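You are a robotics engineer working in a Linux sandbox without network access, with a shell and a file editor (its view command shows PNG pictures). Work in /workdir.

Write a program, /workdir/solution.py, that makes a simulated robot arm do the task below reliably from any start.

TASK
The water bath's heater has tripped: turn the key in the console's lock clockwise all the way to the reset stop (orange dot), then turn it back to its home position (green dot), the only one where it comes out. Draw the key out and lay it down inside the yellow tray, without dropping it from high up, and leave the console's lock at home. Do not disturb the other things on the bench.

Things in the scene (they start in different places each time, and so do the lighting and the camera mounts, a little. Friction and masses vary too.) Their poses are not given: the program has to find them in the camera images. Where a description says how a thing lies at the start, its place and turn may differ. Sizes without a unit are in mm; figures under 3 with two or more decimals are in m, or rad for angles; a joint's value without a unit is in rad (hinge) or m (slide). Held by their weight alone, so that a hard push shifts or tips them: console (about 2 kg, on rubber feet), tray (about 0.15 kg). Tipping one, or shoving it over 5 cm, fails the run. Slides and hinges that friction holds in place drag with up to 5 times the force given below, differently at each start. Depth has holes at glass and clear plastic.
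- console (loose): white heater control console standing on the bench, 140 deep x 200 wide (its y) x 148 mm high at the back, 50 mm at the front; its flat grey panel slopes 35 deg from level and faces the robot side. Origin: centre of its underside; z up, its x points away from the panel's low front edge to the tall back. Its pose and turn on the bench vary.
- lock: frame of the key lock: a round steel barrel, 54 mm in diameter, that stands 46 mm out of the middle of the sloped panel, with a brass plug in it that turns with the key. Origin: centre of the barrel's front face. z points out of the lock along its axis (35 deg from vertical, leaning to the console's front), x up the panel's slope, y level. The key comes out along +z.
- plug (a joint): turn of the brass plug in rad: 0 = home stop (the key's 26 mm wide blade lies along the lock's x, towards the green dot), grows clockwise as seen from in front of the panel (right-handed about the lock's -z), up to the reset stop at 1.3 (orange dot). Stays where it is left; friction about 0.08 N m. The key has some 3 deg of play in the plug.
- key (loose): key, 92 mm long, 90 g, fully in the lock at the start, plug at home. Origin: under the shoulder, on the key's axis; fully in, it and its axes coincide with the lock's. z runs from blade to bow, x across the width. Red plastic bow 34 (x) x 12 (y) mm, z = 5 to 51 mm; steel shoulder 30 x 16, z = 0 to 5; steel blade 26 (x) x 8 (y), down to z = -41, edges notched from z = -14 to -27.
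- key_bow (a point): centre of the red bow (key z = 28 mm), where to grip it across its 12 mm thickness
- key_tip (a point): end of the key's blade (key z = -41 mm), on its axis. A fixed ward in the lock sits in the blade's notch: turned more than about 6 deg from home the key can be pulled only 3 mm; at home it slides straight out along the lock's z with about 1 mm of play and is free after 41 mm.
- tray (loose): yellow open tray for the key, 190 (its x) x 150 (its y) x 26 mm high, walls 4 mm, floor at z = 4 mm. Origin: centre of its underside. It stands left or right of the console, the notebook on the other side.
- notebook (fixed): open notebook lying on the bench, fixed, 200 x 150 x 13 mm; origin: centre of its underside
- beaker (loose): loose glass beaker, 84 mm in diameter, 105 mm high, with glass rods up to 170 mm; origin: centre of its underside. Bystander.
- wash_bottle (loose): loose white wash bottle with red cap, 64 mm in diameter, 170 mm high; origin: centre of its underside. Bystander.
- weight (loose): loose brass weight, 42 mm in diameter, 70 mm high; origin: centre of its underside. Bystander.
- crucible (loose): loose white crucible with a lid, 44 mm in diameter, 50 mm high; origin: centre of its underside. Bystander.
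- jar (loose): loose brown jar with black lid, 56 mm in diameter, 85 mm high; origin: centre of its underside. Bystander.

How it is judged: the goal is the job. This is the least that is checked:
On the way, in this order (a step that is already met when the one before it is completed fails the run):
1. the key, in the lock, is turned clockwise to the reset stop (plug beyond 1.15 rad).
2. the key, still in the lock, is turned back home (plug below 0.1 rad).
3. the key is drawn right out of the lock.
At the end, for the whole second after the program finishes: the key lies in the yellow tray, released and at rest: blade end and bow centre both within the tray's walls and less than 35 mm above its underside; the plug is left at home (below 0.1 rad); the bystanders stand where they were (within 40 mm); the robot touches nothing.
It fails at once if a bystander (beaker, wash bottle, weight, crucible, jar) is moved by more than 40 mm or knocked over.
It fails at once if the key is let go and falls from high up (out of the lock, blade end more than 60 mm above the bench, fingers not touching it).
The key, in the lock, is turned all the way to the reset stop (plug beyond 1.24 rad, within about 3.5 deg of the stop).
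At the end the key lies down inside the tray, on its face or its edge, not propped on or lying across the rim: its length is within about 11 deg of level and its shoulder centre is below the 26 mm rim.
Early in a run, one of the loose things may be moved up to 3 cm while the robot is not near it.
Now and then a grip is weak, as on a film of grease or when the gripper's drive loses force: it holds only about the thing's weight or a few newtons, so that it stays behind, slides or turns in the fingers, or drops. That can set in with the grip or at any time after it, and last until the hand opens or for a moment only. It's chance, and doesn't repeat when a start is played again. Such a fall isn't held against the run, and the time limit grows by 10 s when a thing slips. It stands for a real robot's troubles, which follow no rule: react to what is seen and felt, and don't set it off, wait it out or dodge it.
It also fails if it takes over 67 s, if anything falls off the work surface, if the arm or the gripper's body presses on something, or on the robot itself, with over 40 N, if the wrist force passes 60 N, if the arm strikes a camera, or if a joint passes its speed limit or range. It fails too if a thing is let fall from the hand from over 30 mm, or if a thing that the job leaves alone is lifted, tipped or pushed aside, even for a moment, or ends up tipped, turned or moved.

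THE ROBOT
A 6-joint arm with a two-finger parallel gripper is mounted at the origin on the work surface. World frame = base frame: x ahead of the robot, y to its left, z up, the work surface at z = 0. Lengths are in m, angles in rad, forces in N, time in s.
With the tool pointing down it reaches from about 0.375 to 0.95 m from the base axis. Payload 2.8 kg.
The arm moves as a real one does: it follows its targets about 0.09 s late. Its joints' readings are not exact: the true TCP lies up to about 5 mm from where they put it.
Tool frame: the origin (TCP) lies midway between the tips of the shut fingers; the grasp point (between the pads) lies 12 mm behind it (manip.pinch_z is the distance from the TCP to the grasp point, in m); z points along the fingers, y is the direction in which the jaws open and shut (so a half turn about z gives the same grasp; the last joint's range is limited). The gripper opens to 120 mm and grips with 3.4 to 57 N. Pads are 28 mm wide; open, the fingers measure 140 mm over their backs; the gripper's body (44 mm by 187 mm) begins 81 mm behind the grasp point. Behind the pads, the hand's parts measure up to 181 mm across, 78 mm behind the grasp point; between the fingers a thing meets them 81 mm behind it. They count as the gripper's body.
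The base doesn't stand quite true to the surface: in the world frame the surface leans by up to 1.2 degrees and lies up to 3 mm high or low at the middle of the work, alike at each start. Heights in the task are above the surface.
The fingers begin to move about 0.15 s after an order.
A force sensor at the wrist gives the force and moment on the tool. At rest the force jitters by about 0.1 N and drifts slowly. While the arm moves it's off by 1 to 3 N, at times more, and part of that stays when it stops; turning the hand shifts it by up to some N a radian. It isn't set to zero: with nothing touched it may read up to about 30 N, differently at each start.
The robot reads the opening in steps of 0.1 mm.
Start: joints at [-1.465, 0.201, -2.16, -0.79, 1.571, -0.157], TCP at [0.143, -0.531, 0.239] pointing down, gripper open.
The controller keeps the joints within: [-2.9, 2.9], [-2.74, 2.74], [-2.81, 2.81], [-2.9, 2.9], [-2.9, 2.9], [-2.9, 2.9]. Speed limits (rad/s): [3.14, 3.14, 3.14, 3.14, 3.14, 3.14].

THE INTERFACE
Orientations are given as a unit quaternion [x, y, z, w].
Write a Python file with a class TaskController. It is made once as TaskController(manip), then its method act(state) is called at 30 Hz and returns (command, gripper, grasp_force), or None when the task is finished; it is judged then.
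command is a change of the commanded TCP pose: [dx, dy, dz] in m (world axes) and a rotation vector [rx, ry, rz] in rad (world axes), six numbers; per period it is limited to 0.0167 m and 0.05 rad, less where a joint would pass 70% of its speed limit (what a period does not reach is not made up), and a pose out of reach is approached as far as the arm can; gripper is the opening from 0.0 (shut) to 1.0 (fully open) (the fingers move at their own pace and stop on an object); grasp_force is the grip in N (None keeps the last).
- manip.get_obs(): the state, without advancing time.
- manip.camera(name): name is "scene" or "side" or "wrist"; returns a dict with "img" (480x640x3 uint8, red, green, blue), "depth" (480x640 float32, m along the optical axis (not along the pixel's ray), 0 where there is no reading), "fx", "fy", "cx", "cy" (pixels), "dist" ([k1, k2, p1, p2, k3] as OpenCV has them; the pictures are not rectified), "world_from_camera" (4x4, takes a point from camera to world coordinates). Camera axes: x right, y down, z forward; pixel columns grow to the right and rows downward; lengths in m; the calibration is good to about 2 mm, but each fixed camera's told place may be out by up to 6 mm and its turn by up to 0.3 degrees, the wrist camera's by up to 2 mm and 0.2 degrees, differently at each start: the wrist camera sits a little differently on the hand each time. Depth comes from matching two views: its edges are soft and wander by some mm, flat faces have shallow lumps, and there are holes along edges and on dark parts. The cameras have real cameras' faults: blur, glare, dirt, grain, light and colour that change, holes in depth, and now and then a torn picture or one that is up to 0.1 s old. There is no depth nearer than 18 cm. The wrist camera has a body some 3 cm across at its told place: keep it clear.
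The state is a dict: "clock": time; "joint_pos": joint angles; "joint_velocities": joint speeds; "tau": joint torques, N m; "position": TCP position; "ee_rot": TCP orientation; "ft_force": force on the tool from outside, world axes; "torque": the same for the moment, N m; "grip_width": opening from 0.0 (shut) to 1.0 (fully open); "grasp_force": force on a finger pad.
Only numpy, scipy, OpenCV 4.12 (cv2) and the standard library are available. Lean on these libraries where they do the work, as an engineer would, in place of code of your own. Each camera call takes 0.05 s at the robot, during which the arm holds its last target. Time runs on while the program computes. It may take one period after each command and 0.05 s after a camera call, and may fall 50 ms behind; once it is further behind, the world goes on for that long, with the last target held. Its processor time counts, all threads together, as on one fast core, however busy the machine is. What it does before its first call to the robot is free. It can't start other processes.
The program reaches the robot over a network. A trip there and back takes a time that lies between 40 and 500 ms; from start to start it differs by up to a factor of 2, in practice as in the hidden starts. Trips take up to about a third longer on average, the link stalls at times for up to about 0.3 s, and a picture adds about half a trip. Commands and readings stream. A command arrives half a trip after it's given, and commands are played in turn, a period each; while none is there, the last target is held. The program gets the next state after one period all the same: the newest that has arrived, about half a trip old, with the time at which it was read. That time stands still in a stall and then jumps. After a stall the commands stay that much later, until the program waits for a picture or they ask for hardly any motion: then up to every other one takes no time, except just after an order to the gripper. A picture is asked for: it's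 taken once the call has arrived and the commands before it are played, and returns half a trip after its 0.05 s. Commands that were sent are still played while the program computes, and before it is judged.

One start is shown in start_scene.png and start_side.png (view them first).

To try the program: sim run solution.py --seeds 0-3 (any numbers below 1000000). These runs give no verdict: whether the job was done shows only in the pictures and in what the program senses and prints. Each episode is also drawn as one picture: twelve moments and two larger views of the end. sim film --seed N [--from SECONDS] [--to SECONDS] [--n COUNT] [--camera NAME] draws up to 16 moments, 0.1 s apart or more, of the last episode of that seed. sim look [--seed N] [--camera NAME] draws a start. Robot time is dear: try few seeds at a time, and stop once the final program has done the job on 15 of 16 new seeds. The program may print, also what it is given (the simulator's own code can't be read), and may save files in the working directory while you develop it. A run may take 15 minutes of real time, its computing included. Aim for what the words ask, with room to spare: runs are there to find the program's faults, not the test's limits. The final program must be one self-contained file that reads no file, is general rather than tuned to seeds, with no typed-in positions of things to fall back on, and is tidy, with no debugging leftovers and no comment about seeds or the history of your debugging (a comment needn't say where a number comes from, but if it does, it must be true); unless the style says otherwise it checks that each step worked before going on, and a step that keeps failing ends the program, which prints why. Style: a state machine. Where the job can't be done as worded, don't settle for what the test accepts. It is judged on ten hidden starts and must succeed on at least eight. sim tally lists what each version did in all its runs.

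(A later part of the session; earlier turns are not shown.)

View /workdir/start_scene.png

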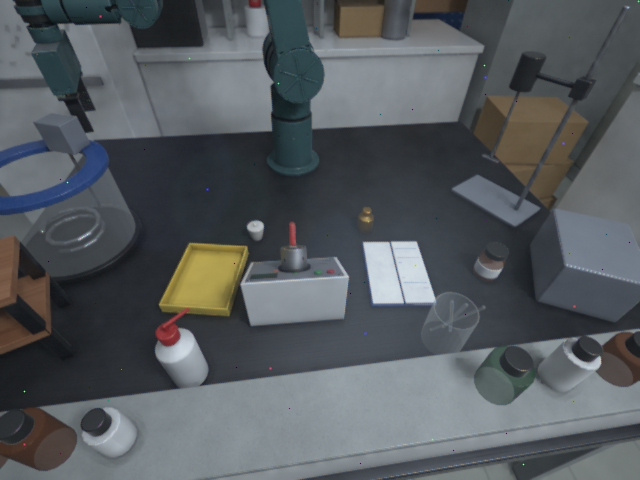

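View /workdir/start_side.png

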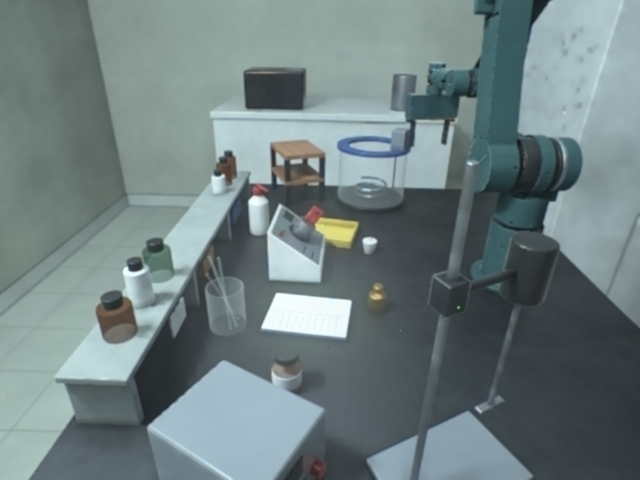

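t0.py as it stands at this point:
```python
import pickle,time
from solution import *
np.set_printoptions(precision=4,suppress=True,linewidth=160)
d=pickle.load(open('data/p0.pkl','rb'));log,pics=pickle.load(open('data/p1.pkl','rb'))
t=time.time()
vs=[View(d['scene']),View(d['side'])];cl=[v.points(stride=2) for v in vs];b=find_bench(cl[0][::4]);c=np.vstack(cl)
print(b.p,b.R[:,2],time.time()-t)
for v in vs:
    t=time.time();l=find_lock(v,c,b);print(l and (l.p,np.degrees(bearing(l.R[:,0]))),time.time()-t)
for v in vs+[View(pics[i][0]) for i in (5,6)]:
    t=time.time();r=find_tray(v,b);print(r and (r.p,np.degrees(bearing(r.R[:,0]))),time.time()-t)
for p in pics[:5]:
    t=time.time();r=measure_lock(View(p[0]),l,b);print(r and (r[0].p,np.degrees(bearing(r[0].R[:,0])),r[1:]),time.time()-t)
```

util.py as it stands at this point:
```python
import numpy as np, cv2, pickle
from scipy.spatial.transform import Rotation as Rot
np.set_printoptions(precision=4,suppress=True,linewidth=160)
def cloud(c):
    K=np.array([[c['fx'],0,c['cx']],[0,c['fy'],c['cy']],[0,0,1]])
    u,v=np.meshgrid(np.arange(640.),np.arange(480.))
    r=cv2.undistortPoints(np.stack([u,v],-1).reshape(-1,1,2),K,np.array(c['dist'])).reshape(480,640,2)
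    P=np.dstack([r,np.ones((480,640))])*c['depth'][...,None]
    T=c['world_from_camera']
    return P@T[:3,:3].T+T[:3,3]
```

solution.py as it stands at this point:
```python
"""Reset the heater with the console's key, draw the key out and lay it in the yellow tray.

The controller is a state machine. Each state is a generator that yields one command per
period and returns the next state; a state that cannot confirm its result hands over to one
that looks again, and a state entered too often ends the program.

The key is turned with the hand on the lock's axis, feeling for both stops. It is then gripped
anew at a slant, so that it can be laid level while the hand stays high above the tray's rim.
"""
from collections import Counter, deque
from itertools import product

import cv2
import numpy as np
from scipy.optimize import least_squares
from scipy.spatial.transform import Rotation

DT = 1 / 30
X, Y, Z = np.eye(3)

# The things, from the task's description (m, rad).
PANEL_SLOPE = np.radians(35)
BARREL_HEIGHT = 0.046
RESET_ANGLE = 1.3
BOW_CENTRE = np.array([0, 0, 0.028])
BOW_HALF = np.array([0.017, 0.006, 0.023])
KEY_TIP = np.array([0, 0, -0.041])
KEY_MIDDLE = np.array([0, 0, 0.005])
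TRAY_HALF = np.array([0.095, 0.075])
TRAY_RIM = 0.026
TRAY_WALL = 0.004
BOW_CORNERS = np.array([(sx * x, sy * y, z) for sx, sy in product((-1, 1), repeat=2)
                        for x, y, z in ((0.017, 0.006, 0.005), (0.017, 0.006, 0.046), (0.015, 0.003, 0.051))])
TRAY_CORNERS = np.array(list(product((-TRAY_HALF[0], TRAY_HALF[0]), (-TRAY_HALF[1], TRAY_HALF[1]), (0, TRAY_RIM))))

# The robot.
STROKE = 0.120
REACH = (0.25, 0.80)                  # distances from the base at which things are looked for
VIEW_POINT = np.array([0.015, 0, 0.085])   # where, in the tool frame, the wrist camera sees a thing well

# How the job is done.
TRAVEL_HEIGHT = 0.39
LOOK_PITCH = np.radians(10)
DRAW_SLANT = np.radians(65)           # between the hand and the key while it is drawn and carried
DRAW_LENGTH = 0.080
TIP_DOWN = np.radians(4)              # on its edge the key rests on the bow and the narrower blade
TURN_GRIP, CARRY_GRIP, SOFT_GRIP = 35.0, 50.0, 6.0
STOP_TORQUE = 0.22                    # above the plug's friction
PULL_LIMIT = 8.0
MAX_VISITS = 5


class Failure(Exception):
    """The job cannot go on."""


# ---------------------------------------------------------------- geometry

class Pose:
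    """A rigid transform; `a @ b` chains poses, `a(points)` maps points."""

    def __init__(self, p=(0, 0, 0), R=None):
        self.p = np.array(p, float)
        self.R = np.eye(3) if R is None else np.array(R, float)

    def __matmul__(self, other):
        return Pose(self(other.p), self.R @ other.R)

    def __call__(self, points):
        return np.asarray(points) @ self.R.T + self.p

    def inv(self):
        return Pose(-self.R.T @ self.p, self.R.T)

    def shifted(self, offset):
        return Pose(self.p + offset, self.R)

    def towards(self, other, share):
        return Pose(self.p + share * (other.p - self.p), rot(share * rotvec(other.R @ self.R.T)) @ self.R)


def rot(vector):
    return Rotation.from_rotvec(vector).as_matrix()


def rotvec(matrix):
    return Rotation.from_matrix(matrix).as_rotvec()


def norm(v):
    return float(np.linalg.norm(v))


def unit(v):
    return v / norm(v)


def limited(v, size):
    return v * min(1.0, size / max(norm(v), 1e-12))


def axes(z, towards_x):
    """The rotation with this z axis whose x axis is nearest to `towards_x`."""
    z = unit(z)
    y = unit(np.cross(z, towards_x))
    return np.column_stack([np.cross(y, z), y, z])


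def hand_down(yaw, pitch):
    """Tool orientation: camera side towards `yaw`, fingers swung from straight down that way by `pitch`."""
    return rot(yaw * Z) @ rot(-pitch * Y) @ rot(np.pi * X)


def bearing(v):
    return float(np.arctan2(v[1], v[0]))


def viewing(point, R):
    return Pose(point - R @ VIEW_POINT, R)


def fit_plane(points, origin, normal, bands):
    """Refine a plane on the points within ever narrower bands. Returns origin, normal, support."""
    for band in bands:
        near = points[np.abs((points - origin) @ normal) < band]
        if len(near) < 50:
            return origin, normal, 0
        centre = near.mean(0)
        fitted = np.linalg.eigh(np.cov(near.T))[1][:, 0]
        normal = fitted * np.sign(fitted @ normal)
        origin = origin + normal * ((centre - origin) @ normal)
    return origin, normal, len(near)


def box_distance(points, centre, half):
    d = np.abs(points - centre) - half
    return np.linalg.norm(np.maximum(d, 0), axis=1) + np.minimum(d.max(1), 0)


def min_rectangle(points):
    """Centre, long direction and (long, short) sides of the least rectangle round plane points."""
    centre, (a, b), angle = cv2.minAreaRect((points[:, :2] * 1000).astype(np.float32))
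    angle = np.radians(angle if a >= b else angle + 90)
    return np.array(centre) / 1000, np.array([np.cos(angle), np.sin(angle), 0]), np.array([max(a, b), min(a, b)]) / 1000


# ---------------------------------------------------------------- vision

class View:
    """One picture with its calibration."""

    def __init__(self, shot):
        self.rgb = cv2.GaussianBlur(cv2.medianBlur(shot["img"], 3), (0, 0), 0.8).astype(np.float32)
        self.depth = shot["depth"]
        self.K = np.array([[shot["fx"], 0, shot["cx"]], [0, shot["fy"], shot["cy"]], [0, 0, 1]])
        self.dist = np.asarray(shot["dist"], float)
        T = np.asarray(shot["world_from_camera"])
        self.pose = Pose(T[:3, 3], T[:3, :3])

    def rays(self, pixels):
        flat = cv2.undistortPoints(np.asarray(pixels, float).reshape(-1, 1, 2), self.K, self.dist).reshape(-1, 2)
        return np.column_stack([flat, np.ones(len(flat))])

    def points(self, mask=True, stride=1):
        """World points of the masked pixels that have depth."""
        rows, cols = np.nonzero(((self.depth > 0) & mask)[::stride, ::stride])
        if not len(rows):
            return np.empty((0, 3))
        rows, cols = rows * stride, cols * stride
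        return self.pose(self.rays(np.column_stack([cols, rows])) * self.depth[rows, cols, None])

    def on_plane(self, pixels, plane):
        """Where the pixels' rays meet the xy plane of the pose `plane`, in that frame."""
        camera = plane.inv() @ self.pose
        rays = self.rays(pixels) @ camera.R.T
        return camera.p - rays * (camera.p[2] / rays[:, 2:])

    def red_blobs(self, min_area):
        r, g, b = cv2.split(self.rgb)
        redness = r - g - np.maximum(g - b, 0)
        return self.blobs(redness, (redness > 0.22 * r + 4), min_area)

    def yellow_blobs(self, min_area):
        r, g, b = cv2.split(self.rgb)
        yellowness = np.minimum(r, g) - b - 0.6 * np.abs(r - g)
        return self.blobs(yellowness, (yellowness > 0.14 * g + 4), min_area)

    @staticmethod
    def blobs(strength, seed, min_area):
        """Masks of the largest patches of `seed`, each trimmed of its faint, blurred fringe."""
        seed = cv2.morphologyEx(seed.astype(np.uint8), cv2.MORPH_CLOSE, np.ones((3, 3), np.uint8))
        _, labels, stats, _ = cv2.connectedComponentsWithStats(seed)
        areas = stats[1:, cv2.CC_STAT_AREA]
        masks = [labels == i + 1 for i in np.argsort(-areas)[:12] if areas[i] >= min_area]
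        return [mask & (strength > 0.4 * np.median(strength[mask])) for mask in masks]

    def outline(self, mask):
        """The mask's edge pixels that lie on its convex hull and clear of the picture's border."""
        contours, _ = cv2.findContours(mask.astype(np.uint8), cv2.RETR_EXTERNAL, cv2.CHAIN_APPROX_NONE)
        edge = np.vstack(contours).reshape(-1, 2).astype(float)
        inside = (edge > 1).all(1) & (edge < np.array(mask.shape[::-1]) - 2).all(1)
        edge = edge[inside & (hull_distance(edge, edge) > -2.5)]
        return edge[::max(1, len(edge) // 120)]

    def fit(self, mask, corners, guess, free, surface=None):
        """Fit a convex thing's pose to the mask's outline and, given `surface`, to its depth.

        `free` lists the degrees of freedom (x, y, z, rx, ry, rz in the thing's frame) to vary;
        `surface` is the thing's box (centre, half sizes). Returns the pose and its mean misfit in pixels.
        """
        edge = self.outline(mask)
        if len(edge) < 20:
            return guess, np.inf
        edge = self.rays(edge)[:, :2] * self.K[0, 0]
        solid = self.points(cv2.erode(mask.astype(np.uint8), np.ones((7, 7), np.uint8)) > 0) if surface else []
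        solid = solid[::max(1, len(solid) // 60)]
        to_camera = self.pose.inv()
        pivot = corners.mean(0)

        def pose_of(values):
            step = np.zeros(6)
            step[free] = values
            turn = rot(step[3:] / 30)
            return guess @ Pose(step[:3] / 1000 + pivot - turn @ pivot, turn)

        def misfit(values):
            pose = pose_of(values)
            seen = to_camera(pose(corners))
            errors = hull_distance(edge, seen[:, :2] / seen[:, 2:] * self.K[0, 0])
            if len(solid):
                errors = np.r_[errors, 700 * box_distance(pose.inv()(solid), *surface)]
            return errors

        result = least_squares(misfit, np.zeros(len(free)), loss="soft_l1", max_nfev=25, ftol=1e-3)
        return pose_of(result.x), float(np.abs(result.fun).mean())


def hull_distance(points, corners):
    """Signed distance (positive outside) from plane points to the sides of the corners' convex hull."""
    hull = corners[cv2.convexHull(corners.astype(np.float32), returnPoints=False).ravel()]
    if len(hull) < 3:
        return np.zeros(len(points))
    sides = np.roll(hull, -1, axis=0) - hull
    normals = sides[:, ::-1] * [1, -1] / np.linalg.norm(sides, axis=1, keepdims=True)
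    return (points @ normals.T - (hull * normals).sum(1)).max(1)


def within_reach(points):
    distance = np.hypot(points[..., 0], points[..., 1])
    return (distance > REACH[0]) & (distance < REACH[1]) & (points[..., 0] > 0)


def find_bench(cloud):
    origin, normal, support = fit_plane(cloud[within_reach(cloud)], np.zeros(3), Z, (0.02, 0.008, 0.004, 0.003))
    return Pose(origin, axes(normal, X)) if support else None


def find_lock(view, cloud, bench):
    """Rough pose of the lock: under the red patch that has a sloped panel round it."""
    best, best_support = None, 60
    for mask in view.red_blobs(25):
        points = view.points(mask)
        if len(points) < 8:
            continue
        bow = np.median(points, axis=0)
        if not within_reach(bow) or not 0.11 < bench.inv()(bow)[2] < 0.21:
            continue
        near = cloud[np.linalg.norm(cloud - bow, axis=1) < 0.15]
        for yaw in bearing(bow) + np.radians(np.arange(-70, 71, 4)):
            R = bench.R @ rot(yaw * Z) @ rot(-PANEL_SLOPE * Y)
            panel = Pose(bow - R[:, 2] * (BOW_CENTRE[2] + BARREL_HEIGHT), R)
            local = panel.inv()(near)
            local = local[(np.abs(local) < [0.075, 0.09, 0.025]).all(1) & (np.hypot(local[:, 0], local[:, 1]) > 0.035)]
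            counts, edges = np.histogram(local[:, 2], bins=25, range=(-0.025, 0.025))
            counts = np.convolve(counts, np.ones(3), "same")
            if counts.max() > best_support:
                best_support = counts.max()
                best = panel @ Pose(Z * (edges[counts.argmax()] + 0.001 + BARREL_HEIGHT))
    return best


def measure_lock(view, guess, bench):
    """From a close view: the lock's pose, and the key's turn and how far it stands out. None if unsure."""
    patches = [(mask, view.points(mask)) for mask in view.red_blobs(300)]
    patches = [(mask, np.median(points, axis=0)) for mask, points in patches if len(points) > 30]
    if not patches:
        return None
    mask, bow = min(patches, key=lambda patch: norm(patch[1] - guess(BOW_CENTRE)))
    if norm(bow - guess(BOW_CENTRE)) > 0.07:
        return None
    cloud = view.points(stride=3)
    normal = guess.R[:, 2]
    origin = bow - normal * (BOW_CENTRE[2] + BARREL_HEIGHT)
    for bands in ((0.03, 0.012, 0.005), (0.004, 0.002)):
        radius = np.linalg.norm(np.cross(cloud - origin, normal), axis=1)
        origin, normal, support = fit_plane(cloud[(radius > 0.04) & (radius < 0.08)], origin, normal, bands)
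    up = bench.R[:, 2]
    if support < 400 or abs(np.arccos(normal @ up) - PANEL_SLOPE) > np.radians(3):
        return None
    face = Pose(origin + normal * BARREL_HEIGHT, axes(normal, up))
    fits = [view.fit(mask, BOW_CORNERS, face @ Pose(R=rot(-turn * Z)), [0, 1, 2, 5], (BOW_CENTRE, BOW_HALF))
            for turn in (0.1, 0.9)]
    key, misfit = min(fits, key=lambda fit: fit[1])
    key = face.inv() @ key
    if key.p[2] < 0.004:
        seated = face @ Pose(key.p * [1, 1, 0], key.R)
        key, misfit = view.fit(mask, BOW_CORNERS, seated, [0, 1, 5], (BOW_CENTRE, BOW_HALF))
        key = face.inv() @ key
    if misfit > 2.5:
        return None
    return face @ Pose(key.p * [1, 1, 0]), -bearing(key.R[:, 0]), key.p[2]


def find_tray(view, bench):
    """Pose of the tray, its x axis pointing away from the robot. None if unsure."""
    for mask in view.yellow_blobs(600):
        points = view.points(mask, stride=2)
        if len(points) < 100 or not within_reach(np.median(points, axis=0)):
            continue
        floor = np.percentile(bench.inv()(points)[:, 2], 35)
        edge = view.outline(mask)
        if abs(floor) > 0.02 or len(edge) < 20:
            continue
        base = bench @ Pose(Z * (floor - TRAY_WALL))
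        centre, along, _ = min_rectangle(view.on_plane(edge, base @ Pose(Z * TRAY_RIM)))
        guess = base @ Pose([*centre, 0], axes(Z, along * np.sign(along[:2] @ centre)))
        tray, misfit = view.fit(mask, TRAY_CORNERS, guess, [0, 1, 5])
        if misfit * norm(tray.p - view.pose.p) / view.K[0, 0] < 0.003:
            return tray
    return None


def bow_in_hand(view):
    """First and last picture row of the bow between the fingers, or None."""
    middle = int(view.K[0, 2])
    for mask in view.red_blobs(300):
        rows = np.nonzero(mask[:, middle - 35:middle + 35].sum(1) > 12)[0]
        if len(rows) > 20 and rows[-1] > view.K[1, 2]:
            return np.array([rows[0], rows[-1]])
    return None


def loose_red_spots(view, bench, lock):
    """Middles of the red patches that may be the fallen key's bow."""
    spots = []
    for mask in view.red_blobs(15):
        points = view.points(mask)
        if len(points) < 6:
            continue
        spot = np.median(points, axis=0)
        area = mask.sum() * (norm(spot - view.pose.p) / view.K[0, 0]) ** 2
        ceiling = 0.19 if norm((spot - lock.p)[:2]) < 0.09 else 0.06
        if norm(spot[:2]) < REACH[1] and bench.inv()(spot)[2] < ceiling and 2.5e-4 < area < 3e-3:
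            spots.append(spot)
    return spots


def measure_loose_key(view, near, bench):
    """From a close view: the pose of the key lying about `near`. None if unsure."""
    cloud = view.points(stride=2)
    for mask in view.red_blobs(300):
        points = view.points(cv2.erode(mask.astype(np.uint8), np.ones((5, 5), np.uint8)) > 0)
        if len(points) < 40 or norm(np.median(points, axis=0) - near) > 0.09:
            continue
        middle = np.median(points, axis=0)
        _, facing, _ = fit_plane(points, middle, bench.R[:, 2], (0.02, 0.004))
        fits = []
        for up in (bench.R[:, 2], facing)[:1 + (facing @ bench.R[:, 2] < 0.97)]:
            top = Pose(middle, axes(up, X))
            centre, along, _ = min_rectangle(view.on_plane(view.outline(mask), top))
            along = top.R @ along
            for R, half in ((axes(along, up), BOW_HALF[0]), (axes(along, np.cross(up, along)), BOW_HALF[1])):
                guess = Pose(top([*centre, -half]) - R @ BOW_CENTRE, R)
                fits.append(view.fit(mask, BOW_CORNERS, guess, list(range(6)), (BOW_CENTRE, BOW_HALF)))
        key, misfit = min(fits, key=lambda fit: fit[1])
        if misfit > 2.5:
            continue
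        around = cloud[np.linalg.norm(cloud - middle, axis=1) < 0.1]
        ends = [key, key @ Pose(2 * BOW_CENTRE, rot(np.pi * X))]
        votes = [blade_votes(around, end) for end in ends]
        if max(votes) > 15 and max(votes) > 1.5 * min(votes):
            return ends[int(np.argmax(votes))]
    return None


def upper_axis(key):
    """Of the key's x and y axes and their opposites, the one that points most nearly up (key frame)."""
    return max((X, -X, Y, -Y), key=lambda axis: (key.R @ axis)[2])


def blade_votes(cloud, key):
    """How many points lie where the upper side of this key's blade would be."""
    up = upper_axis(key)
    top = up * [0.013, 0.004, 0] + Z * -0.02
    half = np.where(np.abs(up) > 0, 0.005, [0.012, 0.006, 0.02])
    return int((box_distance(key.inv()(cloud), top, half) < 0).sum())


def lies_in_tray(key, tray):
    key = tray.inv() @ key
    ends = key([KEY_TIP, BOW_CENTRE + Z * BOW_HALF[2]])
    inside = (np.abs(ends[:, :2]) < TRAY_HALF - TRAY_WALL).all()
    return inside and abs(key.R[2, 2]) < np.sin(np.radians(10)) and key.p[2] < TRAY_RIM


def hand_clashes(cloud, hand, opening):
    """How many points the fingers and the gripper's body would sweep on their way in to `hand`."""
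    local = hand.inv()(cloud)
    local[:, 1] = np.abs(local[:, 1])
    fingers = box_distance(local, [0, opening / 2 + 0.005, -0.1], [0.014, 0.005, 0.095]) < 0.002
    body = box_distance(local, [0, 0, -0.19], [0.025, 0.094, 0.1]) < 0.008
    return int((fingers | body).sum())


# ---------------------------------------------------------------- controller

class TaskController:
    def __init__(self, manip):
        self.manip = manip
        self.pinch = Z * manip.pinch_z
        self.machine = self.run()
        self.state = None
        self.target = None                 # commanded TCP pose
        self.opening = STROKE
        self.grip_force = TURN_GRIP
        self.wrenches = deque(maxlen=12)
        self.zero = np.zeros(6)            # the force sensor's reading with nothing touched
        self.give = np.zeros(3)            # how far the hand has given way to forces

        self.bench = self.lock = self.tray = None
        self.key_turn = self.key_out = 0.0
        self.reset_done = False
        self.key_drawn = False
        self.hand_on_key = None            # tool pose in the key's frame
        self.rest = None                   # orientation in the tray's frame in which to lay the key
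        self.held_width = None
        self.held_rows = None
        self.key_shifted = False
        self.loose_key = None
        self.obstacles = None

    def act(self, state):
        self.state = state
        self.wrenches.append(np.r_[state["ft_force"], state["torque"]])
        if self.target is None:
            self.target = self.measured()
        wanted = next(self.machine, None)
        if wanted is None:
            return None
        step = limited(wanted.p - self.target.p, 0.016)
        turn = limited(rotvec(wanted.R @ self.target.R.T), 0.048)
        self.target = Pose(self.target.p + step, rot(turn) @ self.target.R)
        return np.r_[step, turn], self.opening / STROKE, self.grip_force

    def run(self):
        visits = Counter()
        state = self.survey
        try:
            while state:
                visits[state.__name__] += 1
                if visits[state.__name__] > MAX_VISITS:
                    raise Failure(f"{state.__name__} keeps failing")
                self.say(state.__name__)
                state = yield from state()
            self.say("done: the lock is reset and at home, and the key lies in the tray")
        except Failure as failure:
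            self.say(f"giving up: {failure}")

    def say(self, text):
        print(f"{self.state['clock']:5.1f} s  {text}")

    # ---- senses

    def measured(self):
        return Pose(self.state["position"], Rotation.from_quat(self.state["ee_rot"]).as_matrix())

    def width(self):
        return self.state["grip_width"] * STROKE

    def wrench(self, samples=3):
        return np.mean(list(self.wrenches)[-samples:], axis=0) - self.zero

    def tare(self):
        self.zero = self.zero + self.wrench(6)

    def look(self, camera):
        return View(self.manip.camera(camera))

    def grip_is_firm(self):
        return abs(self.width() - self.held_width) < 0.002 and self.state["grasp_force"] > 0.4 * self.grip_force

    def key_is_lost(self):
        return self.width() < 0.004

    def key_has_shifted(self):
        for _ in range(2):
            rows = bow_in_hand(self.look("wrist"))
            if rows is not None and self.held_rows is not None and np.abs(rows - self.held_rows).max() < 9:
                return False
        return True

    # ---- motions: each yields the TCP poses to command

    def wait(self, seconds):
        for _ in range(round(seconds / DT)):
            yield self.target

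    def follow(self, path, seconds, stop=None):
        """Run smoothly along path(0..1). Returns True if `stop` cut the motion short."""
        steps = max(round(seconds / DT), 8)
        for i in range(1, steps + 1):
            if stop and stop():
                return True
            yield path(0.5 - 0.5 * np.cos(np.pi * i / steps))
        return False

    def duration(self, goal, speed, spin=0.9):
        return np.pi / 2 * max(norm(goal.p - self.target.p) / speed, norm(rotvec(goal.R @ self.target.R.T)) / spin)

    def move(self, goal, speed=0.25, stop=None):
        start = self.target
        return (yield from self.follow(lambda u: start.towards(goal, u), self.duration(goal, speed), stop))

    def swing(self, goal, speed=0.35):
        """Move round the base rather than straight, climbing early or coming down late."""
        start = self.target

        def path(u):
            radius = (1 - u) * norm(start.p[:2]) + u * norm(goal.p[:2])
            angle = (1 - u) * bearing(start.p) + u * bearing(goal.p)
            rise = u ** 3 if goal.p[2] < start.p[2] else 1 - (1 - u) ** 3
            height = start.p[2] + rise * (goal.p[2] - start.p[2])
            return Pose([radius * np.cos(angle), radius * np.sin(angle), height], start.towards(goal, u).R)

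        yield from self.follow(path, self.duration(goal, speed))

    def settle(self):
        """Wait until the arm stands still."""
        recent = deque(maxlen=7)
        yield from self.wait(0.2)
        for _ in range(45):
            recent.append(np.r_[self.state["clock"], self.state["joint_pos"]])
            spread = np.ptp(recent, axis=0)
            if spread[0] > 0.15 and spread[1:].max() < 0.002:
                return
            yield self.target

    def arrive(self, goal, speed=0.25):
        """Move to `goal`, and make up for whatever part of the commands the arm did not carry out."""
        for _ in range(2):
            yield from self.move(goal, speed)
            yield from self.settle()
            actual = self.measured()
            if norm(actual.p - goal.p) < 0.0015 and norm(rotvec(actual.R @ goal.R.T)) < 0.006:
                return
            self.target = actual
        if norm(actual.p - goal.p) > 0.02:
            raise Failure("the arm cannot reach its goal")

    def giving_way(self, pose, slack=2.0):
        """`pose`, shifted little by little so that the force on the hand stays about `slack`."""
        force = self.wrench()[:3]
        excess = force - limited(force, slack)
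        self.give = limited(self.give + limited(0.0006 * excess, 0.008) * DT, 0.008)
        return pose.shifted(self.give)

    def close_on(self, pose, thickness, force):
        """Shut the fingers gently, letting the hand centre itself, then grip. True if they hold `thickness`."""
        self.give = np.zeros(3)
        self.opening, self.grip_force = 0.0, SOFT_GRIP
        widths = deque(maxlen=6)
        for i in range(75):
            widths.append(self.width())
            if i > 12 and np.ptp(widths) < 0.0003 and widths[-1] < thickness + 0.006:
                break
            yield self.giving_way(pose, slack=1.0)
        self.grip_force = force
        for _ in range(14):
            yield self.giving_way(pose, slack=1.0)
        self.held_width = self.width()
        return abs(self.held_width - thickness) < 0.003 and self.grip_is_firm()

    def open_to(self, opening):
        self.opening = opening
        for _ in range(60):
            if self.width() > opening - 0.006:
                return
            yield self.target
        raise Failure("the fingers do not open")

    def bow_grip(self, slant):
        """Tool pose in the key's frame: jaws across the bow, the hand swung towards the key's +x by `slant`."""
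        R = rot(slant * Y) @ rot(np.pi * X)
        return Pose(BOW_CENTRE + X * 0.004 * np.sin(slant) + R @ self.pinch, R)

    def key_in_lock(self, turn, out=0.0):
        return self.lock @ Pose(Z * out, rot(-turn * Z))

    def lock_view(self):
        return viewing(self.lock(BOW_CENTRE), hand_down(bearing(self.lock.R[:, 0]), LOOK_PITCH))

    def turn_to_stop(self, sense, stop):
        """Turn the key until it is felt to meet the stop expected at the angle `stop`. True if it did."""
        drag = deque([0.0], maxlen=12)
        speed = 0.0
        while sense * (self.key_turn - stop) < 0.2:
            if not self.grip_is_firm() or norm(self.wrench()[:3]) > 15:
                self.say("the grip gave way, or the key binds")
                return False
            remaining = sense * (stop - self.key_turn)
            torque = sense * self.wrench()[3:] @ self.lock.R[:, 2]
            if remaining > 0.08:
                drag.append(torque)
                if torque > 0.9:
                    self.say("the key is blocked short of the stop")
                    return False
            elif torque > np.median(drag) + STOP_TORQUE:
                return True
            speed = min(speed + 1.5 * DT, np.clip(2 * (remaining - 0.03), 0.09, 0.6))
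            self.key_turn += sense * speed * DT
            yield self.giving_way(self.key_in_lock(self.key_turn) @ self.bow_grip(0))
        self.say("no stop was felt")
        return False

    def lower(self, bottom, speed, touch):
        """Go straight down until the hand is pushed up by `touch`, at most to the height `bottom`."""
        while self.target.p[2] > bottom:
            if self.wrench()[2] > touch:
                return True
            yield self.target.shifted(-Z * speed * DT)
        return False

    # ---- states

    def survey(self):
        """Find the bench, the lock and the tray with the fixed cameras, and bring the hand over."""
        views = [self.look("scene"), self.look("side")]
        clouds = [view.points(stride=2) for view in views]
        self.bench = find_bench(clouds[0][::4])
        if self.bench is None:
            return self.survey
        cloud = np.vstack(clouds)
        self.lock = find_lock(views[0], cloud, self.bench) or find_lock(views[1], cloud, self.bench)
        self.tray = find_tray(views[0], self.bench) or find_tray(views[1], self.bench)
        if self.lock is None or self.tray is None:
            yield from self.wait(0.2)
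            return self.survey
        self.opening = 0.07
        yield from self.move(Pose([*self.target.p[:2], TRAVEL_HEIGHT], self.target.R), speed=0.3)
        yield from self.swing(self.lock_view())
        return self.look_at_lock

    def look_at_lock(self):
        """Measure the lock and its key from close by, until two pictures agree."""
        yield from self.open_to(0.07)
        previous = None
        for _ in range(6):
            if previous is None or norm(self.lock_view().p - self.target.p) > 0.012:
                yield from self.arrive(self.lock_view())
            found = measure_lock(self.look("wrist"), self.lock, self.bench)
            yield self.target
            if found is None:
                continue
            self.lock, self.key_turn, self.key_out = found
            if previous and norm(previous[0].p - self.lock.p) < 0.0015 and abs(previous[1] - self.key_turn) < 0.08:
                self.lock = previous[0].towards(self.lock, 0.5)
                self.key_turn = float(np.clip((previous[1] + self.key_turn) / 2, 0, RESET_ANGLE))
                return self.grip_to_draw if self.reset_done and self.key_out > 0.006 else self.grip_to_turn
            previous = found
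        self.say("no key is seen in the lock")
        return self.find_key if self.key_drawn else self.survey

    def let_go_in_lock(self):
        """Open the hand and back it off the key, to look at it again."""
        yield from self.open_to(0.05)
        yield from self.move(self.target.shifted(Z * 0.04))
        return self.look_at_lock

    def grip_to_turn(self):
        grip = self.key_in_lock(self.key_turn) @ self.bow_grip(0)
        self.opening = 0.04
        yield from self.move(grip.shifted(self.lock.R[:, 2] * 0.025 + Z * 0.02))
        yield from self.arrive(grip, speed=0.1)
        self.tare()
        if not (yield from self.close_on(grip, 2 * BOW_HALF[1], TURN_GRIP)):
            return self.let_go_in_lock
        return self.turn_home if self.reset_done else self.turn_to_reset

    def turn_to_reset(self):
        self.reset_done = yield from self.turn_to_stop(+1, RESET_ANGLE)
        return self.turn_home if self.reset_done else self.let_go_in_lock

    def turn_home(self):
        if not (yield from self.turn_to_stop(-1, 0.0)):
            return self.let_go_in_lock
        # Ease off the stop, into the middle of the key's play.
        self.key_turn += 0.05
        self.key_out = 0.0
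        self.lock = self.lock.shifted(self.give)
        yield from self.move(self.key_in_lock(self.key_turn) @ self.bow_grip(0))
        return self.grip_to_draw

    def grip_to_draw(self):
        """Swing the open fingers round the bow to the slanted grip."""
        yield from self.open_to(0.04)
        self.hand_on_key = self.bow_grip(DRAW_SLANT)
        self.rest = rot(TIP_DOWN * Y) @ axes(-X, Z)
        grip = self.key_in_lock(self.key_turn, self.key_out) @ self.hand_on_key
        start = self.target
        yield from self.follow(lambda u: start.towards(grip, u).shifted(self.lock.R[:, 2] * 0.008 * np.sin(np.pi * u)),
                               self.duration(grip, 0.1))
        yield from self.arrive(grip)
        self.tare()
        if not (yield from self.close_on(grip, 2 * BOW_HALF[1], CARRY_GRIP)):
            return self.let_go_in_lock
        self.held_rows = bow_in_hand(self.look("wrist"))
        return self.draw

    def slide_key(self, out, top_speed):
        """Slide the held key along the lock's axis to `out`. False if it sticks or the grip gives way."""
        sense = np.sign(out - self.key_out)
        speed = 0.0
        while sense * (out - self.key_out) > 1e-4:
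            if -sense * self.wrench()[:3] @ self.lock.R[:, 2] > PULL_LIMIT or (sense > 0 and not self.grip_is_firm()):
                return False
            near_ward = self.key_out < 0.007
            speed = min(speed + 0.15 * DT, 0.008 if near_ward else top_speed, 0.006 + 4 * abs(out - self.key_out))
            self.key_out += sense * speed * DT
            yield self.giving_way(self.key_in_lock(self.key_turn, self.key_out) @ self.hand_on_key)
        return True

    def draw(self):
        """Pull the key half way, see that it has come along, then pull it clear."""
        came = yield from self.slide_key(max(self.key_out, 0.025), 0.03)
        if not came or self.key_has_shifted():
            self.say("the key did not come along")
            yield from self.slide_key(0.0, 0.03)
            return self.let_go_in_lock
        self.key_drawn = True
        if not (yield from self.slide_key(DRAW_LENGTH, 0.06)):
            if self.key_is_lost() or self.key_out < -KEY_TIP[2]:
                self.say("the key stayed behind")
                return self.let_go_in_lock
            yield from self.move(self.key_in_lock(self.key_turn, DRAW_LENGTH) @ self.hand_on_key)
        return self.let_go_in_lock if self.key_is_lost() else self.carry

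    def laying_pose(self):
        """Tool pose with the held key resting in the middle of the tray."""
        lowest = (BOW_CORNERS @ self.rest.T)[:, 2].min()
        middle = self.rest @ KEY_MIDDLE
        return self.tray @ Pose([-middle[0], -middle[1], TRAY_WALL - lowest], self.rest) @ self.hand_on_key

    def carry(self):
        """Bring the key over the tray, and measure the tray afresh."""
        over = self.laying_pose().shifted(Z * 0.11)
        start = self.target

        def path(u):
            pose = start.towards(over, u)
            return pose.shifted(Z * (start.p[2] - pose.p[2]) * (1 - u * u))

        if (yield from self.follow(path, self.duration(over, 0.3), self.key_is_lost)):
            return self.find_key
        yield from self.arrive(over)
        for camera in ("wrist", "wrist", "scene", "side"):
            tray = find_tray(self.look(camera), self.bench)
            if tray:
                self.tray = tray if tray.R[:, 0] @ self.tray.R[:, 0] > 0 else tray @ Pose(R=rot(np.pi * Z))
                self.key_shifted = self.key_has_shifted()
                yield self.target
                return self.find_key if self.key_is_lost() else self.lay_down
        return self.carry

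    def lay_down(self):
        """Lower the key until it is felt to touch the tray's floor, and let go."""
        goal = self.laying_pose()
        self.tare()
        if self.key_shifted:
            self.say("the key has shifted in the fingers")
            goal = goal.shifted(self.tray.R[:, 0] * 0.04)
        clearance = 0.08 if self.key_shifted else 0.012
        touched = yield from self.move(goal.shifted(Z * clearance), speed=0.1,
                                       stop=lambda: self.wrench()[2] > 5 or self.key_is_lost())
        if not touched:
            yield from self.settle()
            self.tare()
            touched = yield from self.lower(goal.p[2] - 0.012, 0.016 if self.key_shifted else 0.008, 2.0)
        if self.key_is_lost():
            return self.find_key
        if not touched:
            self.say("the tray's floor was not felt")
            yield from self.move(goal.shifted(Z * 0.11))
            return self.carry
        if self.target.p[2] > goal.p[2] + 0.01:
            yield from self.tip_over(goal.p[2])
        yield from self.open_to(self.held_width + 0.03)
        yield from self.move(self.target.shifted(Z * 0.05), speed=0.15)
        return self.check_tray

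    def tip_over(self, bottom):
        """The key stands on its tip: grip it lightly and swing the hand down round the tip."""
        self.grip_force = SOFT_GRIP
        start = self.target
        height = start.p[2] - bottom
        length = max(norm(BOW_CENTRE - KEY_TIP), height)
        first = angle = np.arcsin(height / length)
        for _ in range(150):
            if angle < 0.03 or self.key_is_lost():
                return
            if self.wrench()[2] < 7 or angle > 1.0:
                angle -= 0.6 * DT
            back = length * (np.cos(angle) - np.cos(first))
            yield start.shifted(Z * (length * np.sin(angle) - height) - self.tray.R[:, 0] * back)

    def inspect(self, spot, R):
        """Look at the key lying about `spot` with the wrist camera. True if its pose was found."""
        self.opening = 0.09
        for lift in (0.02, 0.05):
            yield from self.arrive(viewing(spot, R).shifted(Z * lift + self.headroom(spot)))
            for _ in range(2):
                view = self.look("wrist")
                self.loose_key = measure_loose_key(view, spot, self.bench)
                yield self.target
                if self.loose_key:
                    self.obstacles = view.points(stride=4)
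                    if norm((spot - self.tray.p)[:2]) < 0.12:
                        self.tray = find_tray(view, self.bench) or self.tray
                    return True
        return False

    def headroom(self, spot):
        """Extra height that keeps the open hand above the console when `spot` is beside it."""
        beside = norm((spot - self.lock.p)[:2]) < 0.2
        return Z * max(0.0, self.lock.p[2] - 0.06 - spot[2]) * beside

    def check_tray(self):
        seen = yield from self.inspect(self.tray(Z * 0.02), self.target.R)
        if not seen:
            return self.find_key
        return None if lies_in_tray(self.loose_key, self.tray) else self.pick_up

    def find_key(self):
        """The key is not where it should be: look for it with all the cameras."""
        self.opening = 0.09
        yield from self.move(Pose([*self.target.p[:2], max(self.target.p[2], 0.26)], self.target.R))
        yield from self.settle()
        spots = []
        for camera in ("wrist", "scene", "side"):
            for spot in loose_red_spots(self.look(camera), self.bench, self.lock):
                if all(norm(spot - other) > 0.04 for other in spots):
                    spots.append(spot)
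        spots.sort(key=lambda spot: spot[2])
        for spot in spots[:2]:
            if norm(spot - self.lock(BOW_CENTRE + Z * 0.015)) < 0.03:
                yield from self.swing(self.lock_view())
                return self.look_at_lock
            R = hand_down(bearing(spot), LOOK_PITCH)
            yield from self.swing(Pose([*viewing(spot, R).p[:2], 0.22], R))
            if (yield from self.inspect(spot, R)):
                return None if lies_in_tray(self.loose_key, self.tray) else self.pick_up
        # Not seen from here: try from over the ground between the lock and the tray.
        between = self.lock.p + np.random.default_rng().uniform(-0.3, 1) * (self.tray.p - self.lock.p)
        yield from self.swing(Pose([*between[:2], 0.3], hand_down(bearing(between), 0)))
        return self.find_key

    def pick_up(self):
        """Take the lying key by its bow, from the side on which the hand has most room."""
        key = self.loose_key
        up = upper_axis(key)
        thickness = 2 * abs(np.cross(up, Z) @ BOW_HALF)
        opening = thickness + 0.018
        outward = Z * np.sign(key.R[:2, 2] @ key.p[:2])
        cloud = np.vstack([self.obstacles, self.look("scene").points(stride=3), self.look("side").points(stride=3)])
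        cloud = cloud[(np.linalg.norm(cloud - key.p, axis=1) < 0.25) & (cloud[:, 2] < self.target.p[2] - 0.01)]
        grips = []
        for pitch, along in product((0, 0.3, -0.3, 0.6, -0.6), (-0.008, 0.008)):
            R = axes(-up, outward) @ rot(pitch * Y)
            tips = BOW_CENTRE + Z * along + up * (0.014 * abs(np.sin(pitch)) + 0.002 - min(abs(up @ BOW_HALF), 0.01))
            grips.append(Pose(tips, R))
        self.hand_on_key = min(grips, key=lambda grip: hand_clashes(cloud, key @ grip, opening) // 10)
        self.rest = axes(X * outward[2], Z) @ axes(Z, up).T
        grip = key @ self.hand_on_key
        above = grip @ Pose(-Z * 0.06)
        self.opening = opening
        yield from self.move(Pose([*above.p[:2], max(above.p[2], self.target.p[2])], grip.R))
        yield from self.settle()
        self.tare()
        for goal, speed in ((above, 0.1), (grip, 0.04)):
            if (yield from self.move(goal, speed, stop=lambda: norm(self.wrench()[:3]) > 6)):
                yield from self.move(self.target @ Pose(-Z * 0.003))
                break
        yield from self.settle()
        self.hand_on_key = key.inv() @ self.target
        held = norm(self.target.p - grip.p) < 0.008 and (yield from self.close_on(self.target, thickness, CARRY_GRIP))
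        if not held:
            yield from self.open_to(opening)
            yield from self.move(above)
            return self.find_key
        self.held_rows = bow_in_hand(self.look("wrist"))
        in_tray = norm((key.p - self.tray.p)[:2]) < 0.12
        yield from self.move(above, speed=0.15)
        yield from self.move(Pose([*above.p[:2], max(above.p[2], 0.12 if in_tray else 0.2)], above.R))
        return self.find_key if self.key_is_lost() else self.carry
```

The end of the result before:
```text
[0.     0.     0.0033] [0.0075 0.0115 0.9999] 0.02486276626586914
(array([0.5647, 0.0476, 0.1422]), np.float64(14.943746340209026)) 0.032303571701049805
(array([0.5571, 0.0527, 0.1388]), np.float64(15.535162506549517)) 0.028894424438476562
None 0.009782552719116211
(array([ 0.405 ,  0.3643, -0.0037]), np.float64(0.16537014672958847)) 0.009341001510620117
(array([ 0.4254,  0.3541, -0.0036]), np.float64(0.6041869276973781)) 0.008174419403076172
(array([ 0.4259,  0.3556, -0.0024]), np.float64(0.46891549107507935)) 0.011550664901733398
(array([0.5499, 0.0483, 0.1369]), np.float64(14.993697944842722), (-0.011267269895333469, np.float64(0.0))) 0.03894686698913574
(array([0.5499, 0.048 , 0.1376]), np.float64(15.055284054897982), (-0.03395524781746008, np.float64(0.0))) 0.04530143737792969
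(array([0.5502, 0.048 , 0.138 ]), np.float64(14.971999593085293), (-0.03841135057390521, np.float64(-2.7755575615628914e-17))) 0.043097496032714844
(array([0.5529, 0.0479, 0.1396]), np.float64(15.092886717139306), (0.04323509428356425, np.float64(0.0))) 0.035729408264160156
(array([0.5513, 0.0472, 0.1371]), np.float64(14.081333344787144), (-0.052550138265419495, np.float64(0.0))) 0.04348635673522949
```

```bash
cd /workdir; cat > t1.py <<'E'
import pickle
from solution import *
d=pickle.load(open('data/p0.pkl','rb'))
ims=[d['scene']['img']]+[cv2.imread(f'pics/look_{i}.png')[...,::-1].copy() for i in (1,2,3,4,5,6)]+[cv2.imread('start_scene.png')[...,::-1].copy()]
o=[]
for im in ims:
    v=View(dict(d['scene'],img=im));x=im[...,::-1].copy()
    for ms,c in((v.yellow_blobs(600),(255,0,0)),(v.red_blobs(25),(0,255,0))):
        for m in ms: cv2.drawContours(x,cv2.findContours(m.astype(np.uint8),cv2.RETR_LIST,cv2.CHAIN_APPROX_NONE)[0],-1,c,1)
    o.append(cv2.resize(x[150:400,100:540],None,fx=1.5,fy=1.5))
print(ims[0][205:230:4,425])
o.append(o[0]*0)
cv2.imwrite('m.png',np.vstack([np.hstack(o[i:i+3]) for i in (0,3,6)]))
E
python3 t1.py
```

View /workdir/m.png

```text
[[252 250 184]
 [252 251 185]
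 [252 250 183]
 [252 251 188]
 [252 251 194]
 [252 251 195]
 [252 251 197]]
```

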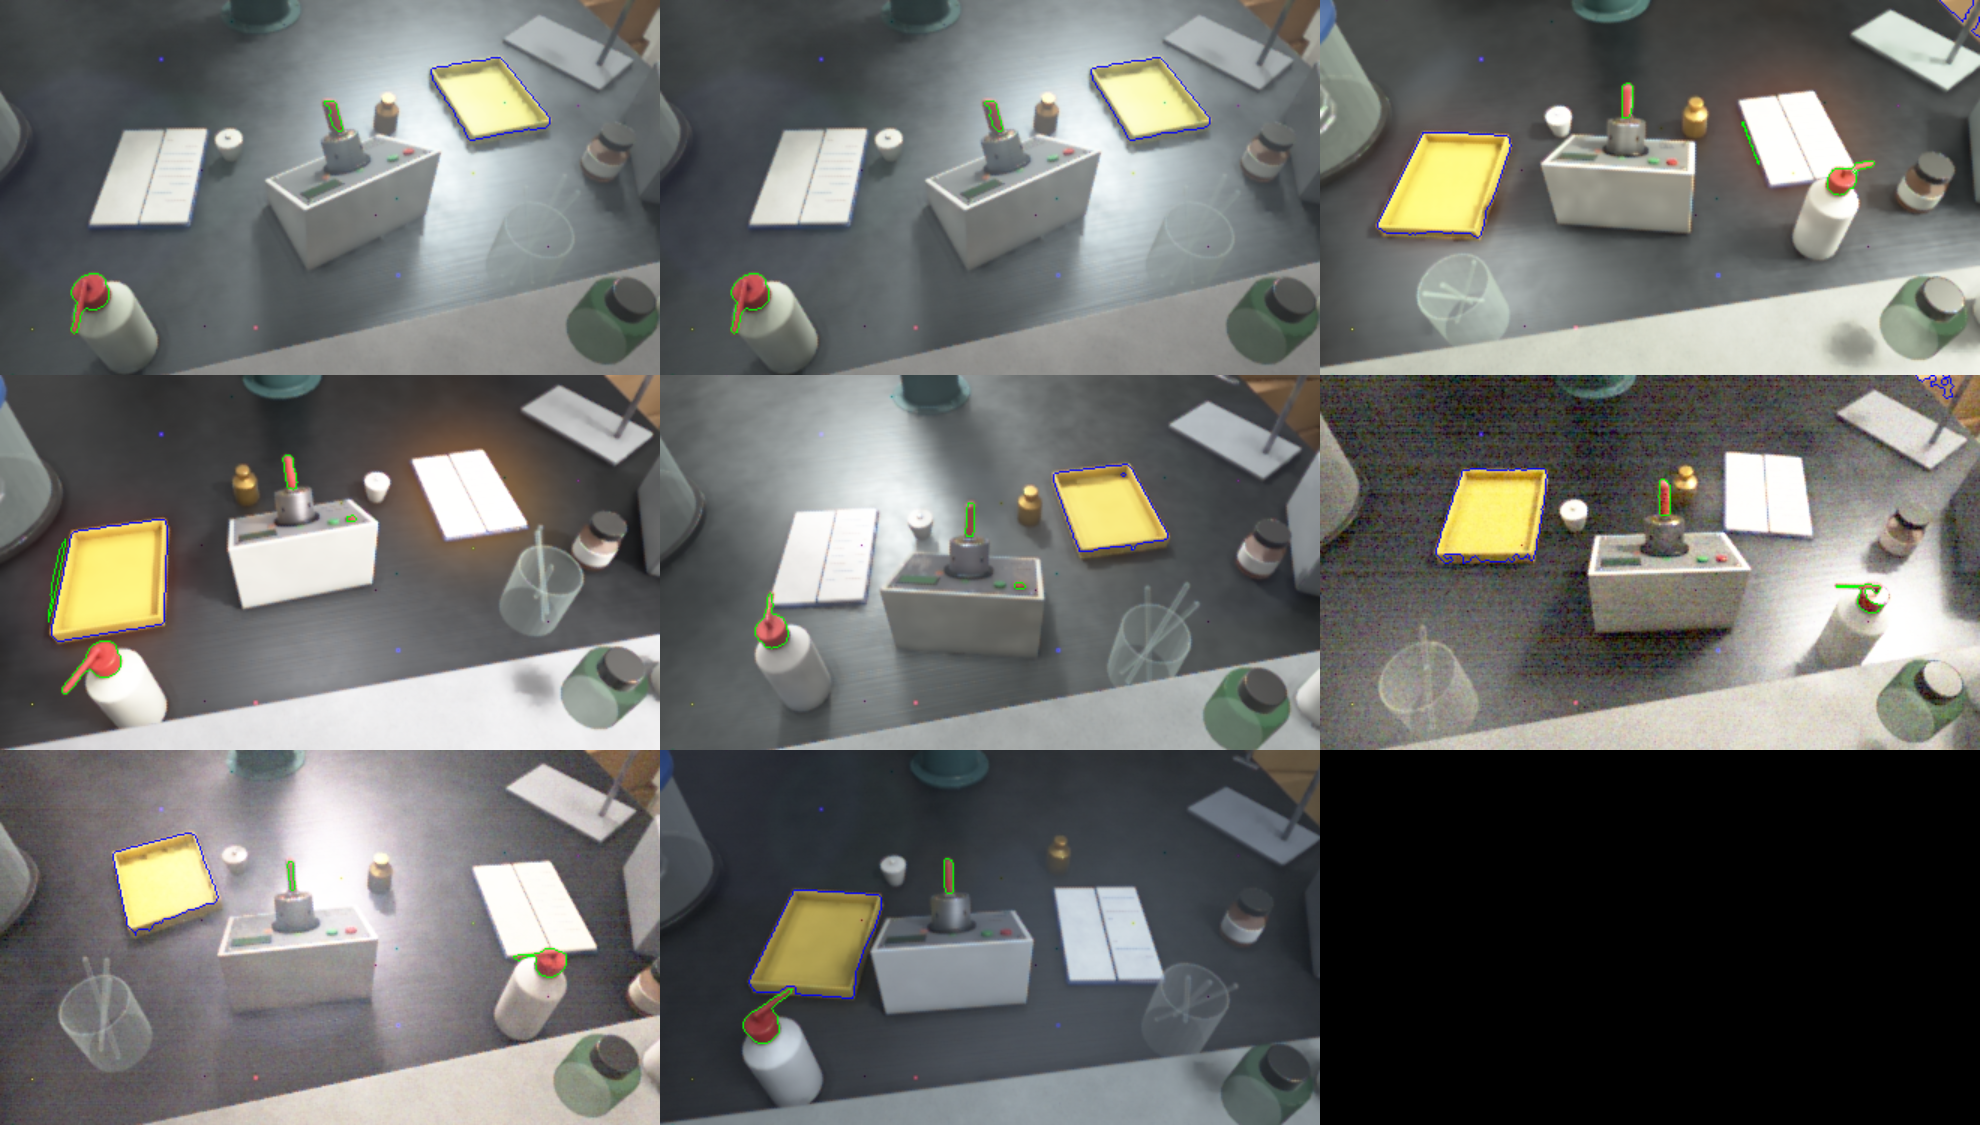

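```bash
cd /workdir; python3 - <<'E'
s=open('solution.py').read()
s=s.replace('''        floor = np.percentile(bench.inv()(points)[:, 2], 35)
        edge = view.outline(mask)
        if abs(floor) > 0.02 or len(edge) < 20:
            continue
        base = bench @ Pose(Z * (floor - TRAY_WALL))
''','''        heights = bench.inv()(points)[:, 2] - TRAY_WALL
        edge = view.outline(mask)
        if abs(np.median(heights)) > TRAY_RIM or len(edge) < 20:
            continue
        floor = heights[np.abs(heights) < 0.008]
        base = bench @ Pose(Z * (np.median(floor) if len(floor) > len(heights) / 2 else 0))
''')
s=s.replace("view.K[0, 0] < 0.003:","view.K[0, 0] < 0.005:")
s=s.replace("(redness > 0.22 * r + 4), min_area)","redness > 0.22 * r + 4, 0.4, min_area)").replace("(yellowness > 0.14 * g + 4), min_area)","yellowness > 0.14 * g + 4, 0.2, min_area)")
s=s.replace("def blobs(strength, seed, min_area)","def blobs(strength, seed, fringe, min_area)").replace("strength > 0.4 * np.median","strength > fringe * np.median")
open('solution.py','w').write(s)
E
python3 t0.py | sed -n 4,7p
cat > go.sh <<'E'
cat solution.py devtail.py $2 > dev.py; sim run dev.py --seeds $1
E
cat > tr.py <<'E'
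from util import *
import sys
log,pics=pickle.load(open(sys.argv[1],'rb'));k=int(sys.argv[2])
for i,l in enumerate(log):
    if l['cur'] in sys.argv[3:] and i%k==0:
        R=l['lockR'];w=np.r_[l['ft_force'],l['torque']]-l['zero'];dr=(Rot.from_quat(l['ee_rot'])*Rot.from_matrix(l['tR']).inv()).as_rotvec()
        print('%.2f %s t%.3f lag%.3f o%.3f z%.4f'%(l['clock'],l['cur'][:9],l['turn'],dr@R[:,2],l['out'],l['position'][2]),'F',(w[:3]@R).round(1),'Fz%.1f'%w[2],'T',(w[3:]@R).round(2),'give',(l['give']@R*1e3).round(1),'e',((l['position']-l['tp'])@R*1e3).round(1),'w%.1f g%.1f'%(l['grip_width']*120,l['grasp_force']))
E
bash go.sh 1
```

```text
(array([ 0.3999,  0.3712, -0.0039]), np.float64(0.19622141362965725)) 0.0170743465423584
(array([ 0.4055,  0.3663, -0.0036]), np.float64(0.36142935367601026)) 0.01073908805847168
(array([ 0.4257,  0.3543, -0.0034]), np.float64(0.7018785823106954)) 0.011039495468139648
(array([ 0.4263,  0.3552, -0.0023]), np.float64(0.5767033590968117)) 0.013181924819946289
seed 1: ran (37.16 s)
  peaks (forces smoothed over 0.04 s; joint_speed as a share of its limit): {'wrist_N': 6.94, 'joint_speed': 0.7}
  printed:
    LOG data/run_2147708.pkl
      0.0 s  survey
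      4.2 s  look_at_lock
       lock [0.5647 0.0476 0.1422] 14.9 tray [ 0.4    0.371 -0.004] 0.2
      6.4 s  grip_to_turn
       lock [0.5497 0.0477 0.1364] turn 0.000 out -0.0000 give [0. 0. 0.] w 0.0700 q [-0.13  0.12 -2.41 -1.12  1.64 -0.38]
      9.8 s  turn_to_reset
       lock [0.5497 0.0477 0.1364] turn 0.000 out -0.0000 give [ 0.5 -1.2 -0.1] w 0.0119 q [-0.18  0.87 -2.52 -2.37  1.8  -0.36]
     14.6 s  turn_home
       lock [0.5497 0.0477 0.1364] turn 1.413 out -0.0000 give [2.1 2.8 0.9] w 0.0119 q [-0.17  0.86 -2.51 -2.36  1.8   1.04]
     19.8 s  grip_to_draw
       lock [0.5523 0.0475 0.1374] turn -0.058 out 0.0000 give [ 2.6 -0.2  1.1] w 0.0119 q [-0.17  0.86 -2.51 -2.35  1.8  -0.46]
     23.8 s  draw
       lock [0.5523 0.0475 0.1374] turn -0.058 out 0.0000 give [0. 0. 0.] w 0.0118 q [ 0.    0.49 -1.8  -0.21  1.39 -0.23]
     27.1 s  carry
       lock [0.5523 0.0475 0.1374] turn -0.058 out 0.0799 give [0. 0. 0.] w 0.0118 q [-0.01  0.31 -1.86 -0.09  1.38 -0.25]
     30.1 s  lay_down
     34.7 s  check_tray
     35.8 s  done: the lock is reset and at home, and the key lies in the tray
       key in tray [0.004 0.002 0.02 ] tilt 0.0 [1. 0. 0.]
seed 1 drawn, picture: /workdir/pics/film_3_1.png
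1 run
```

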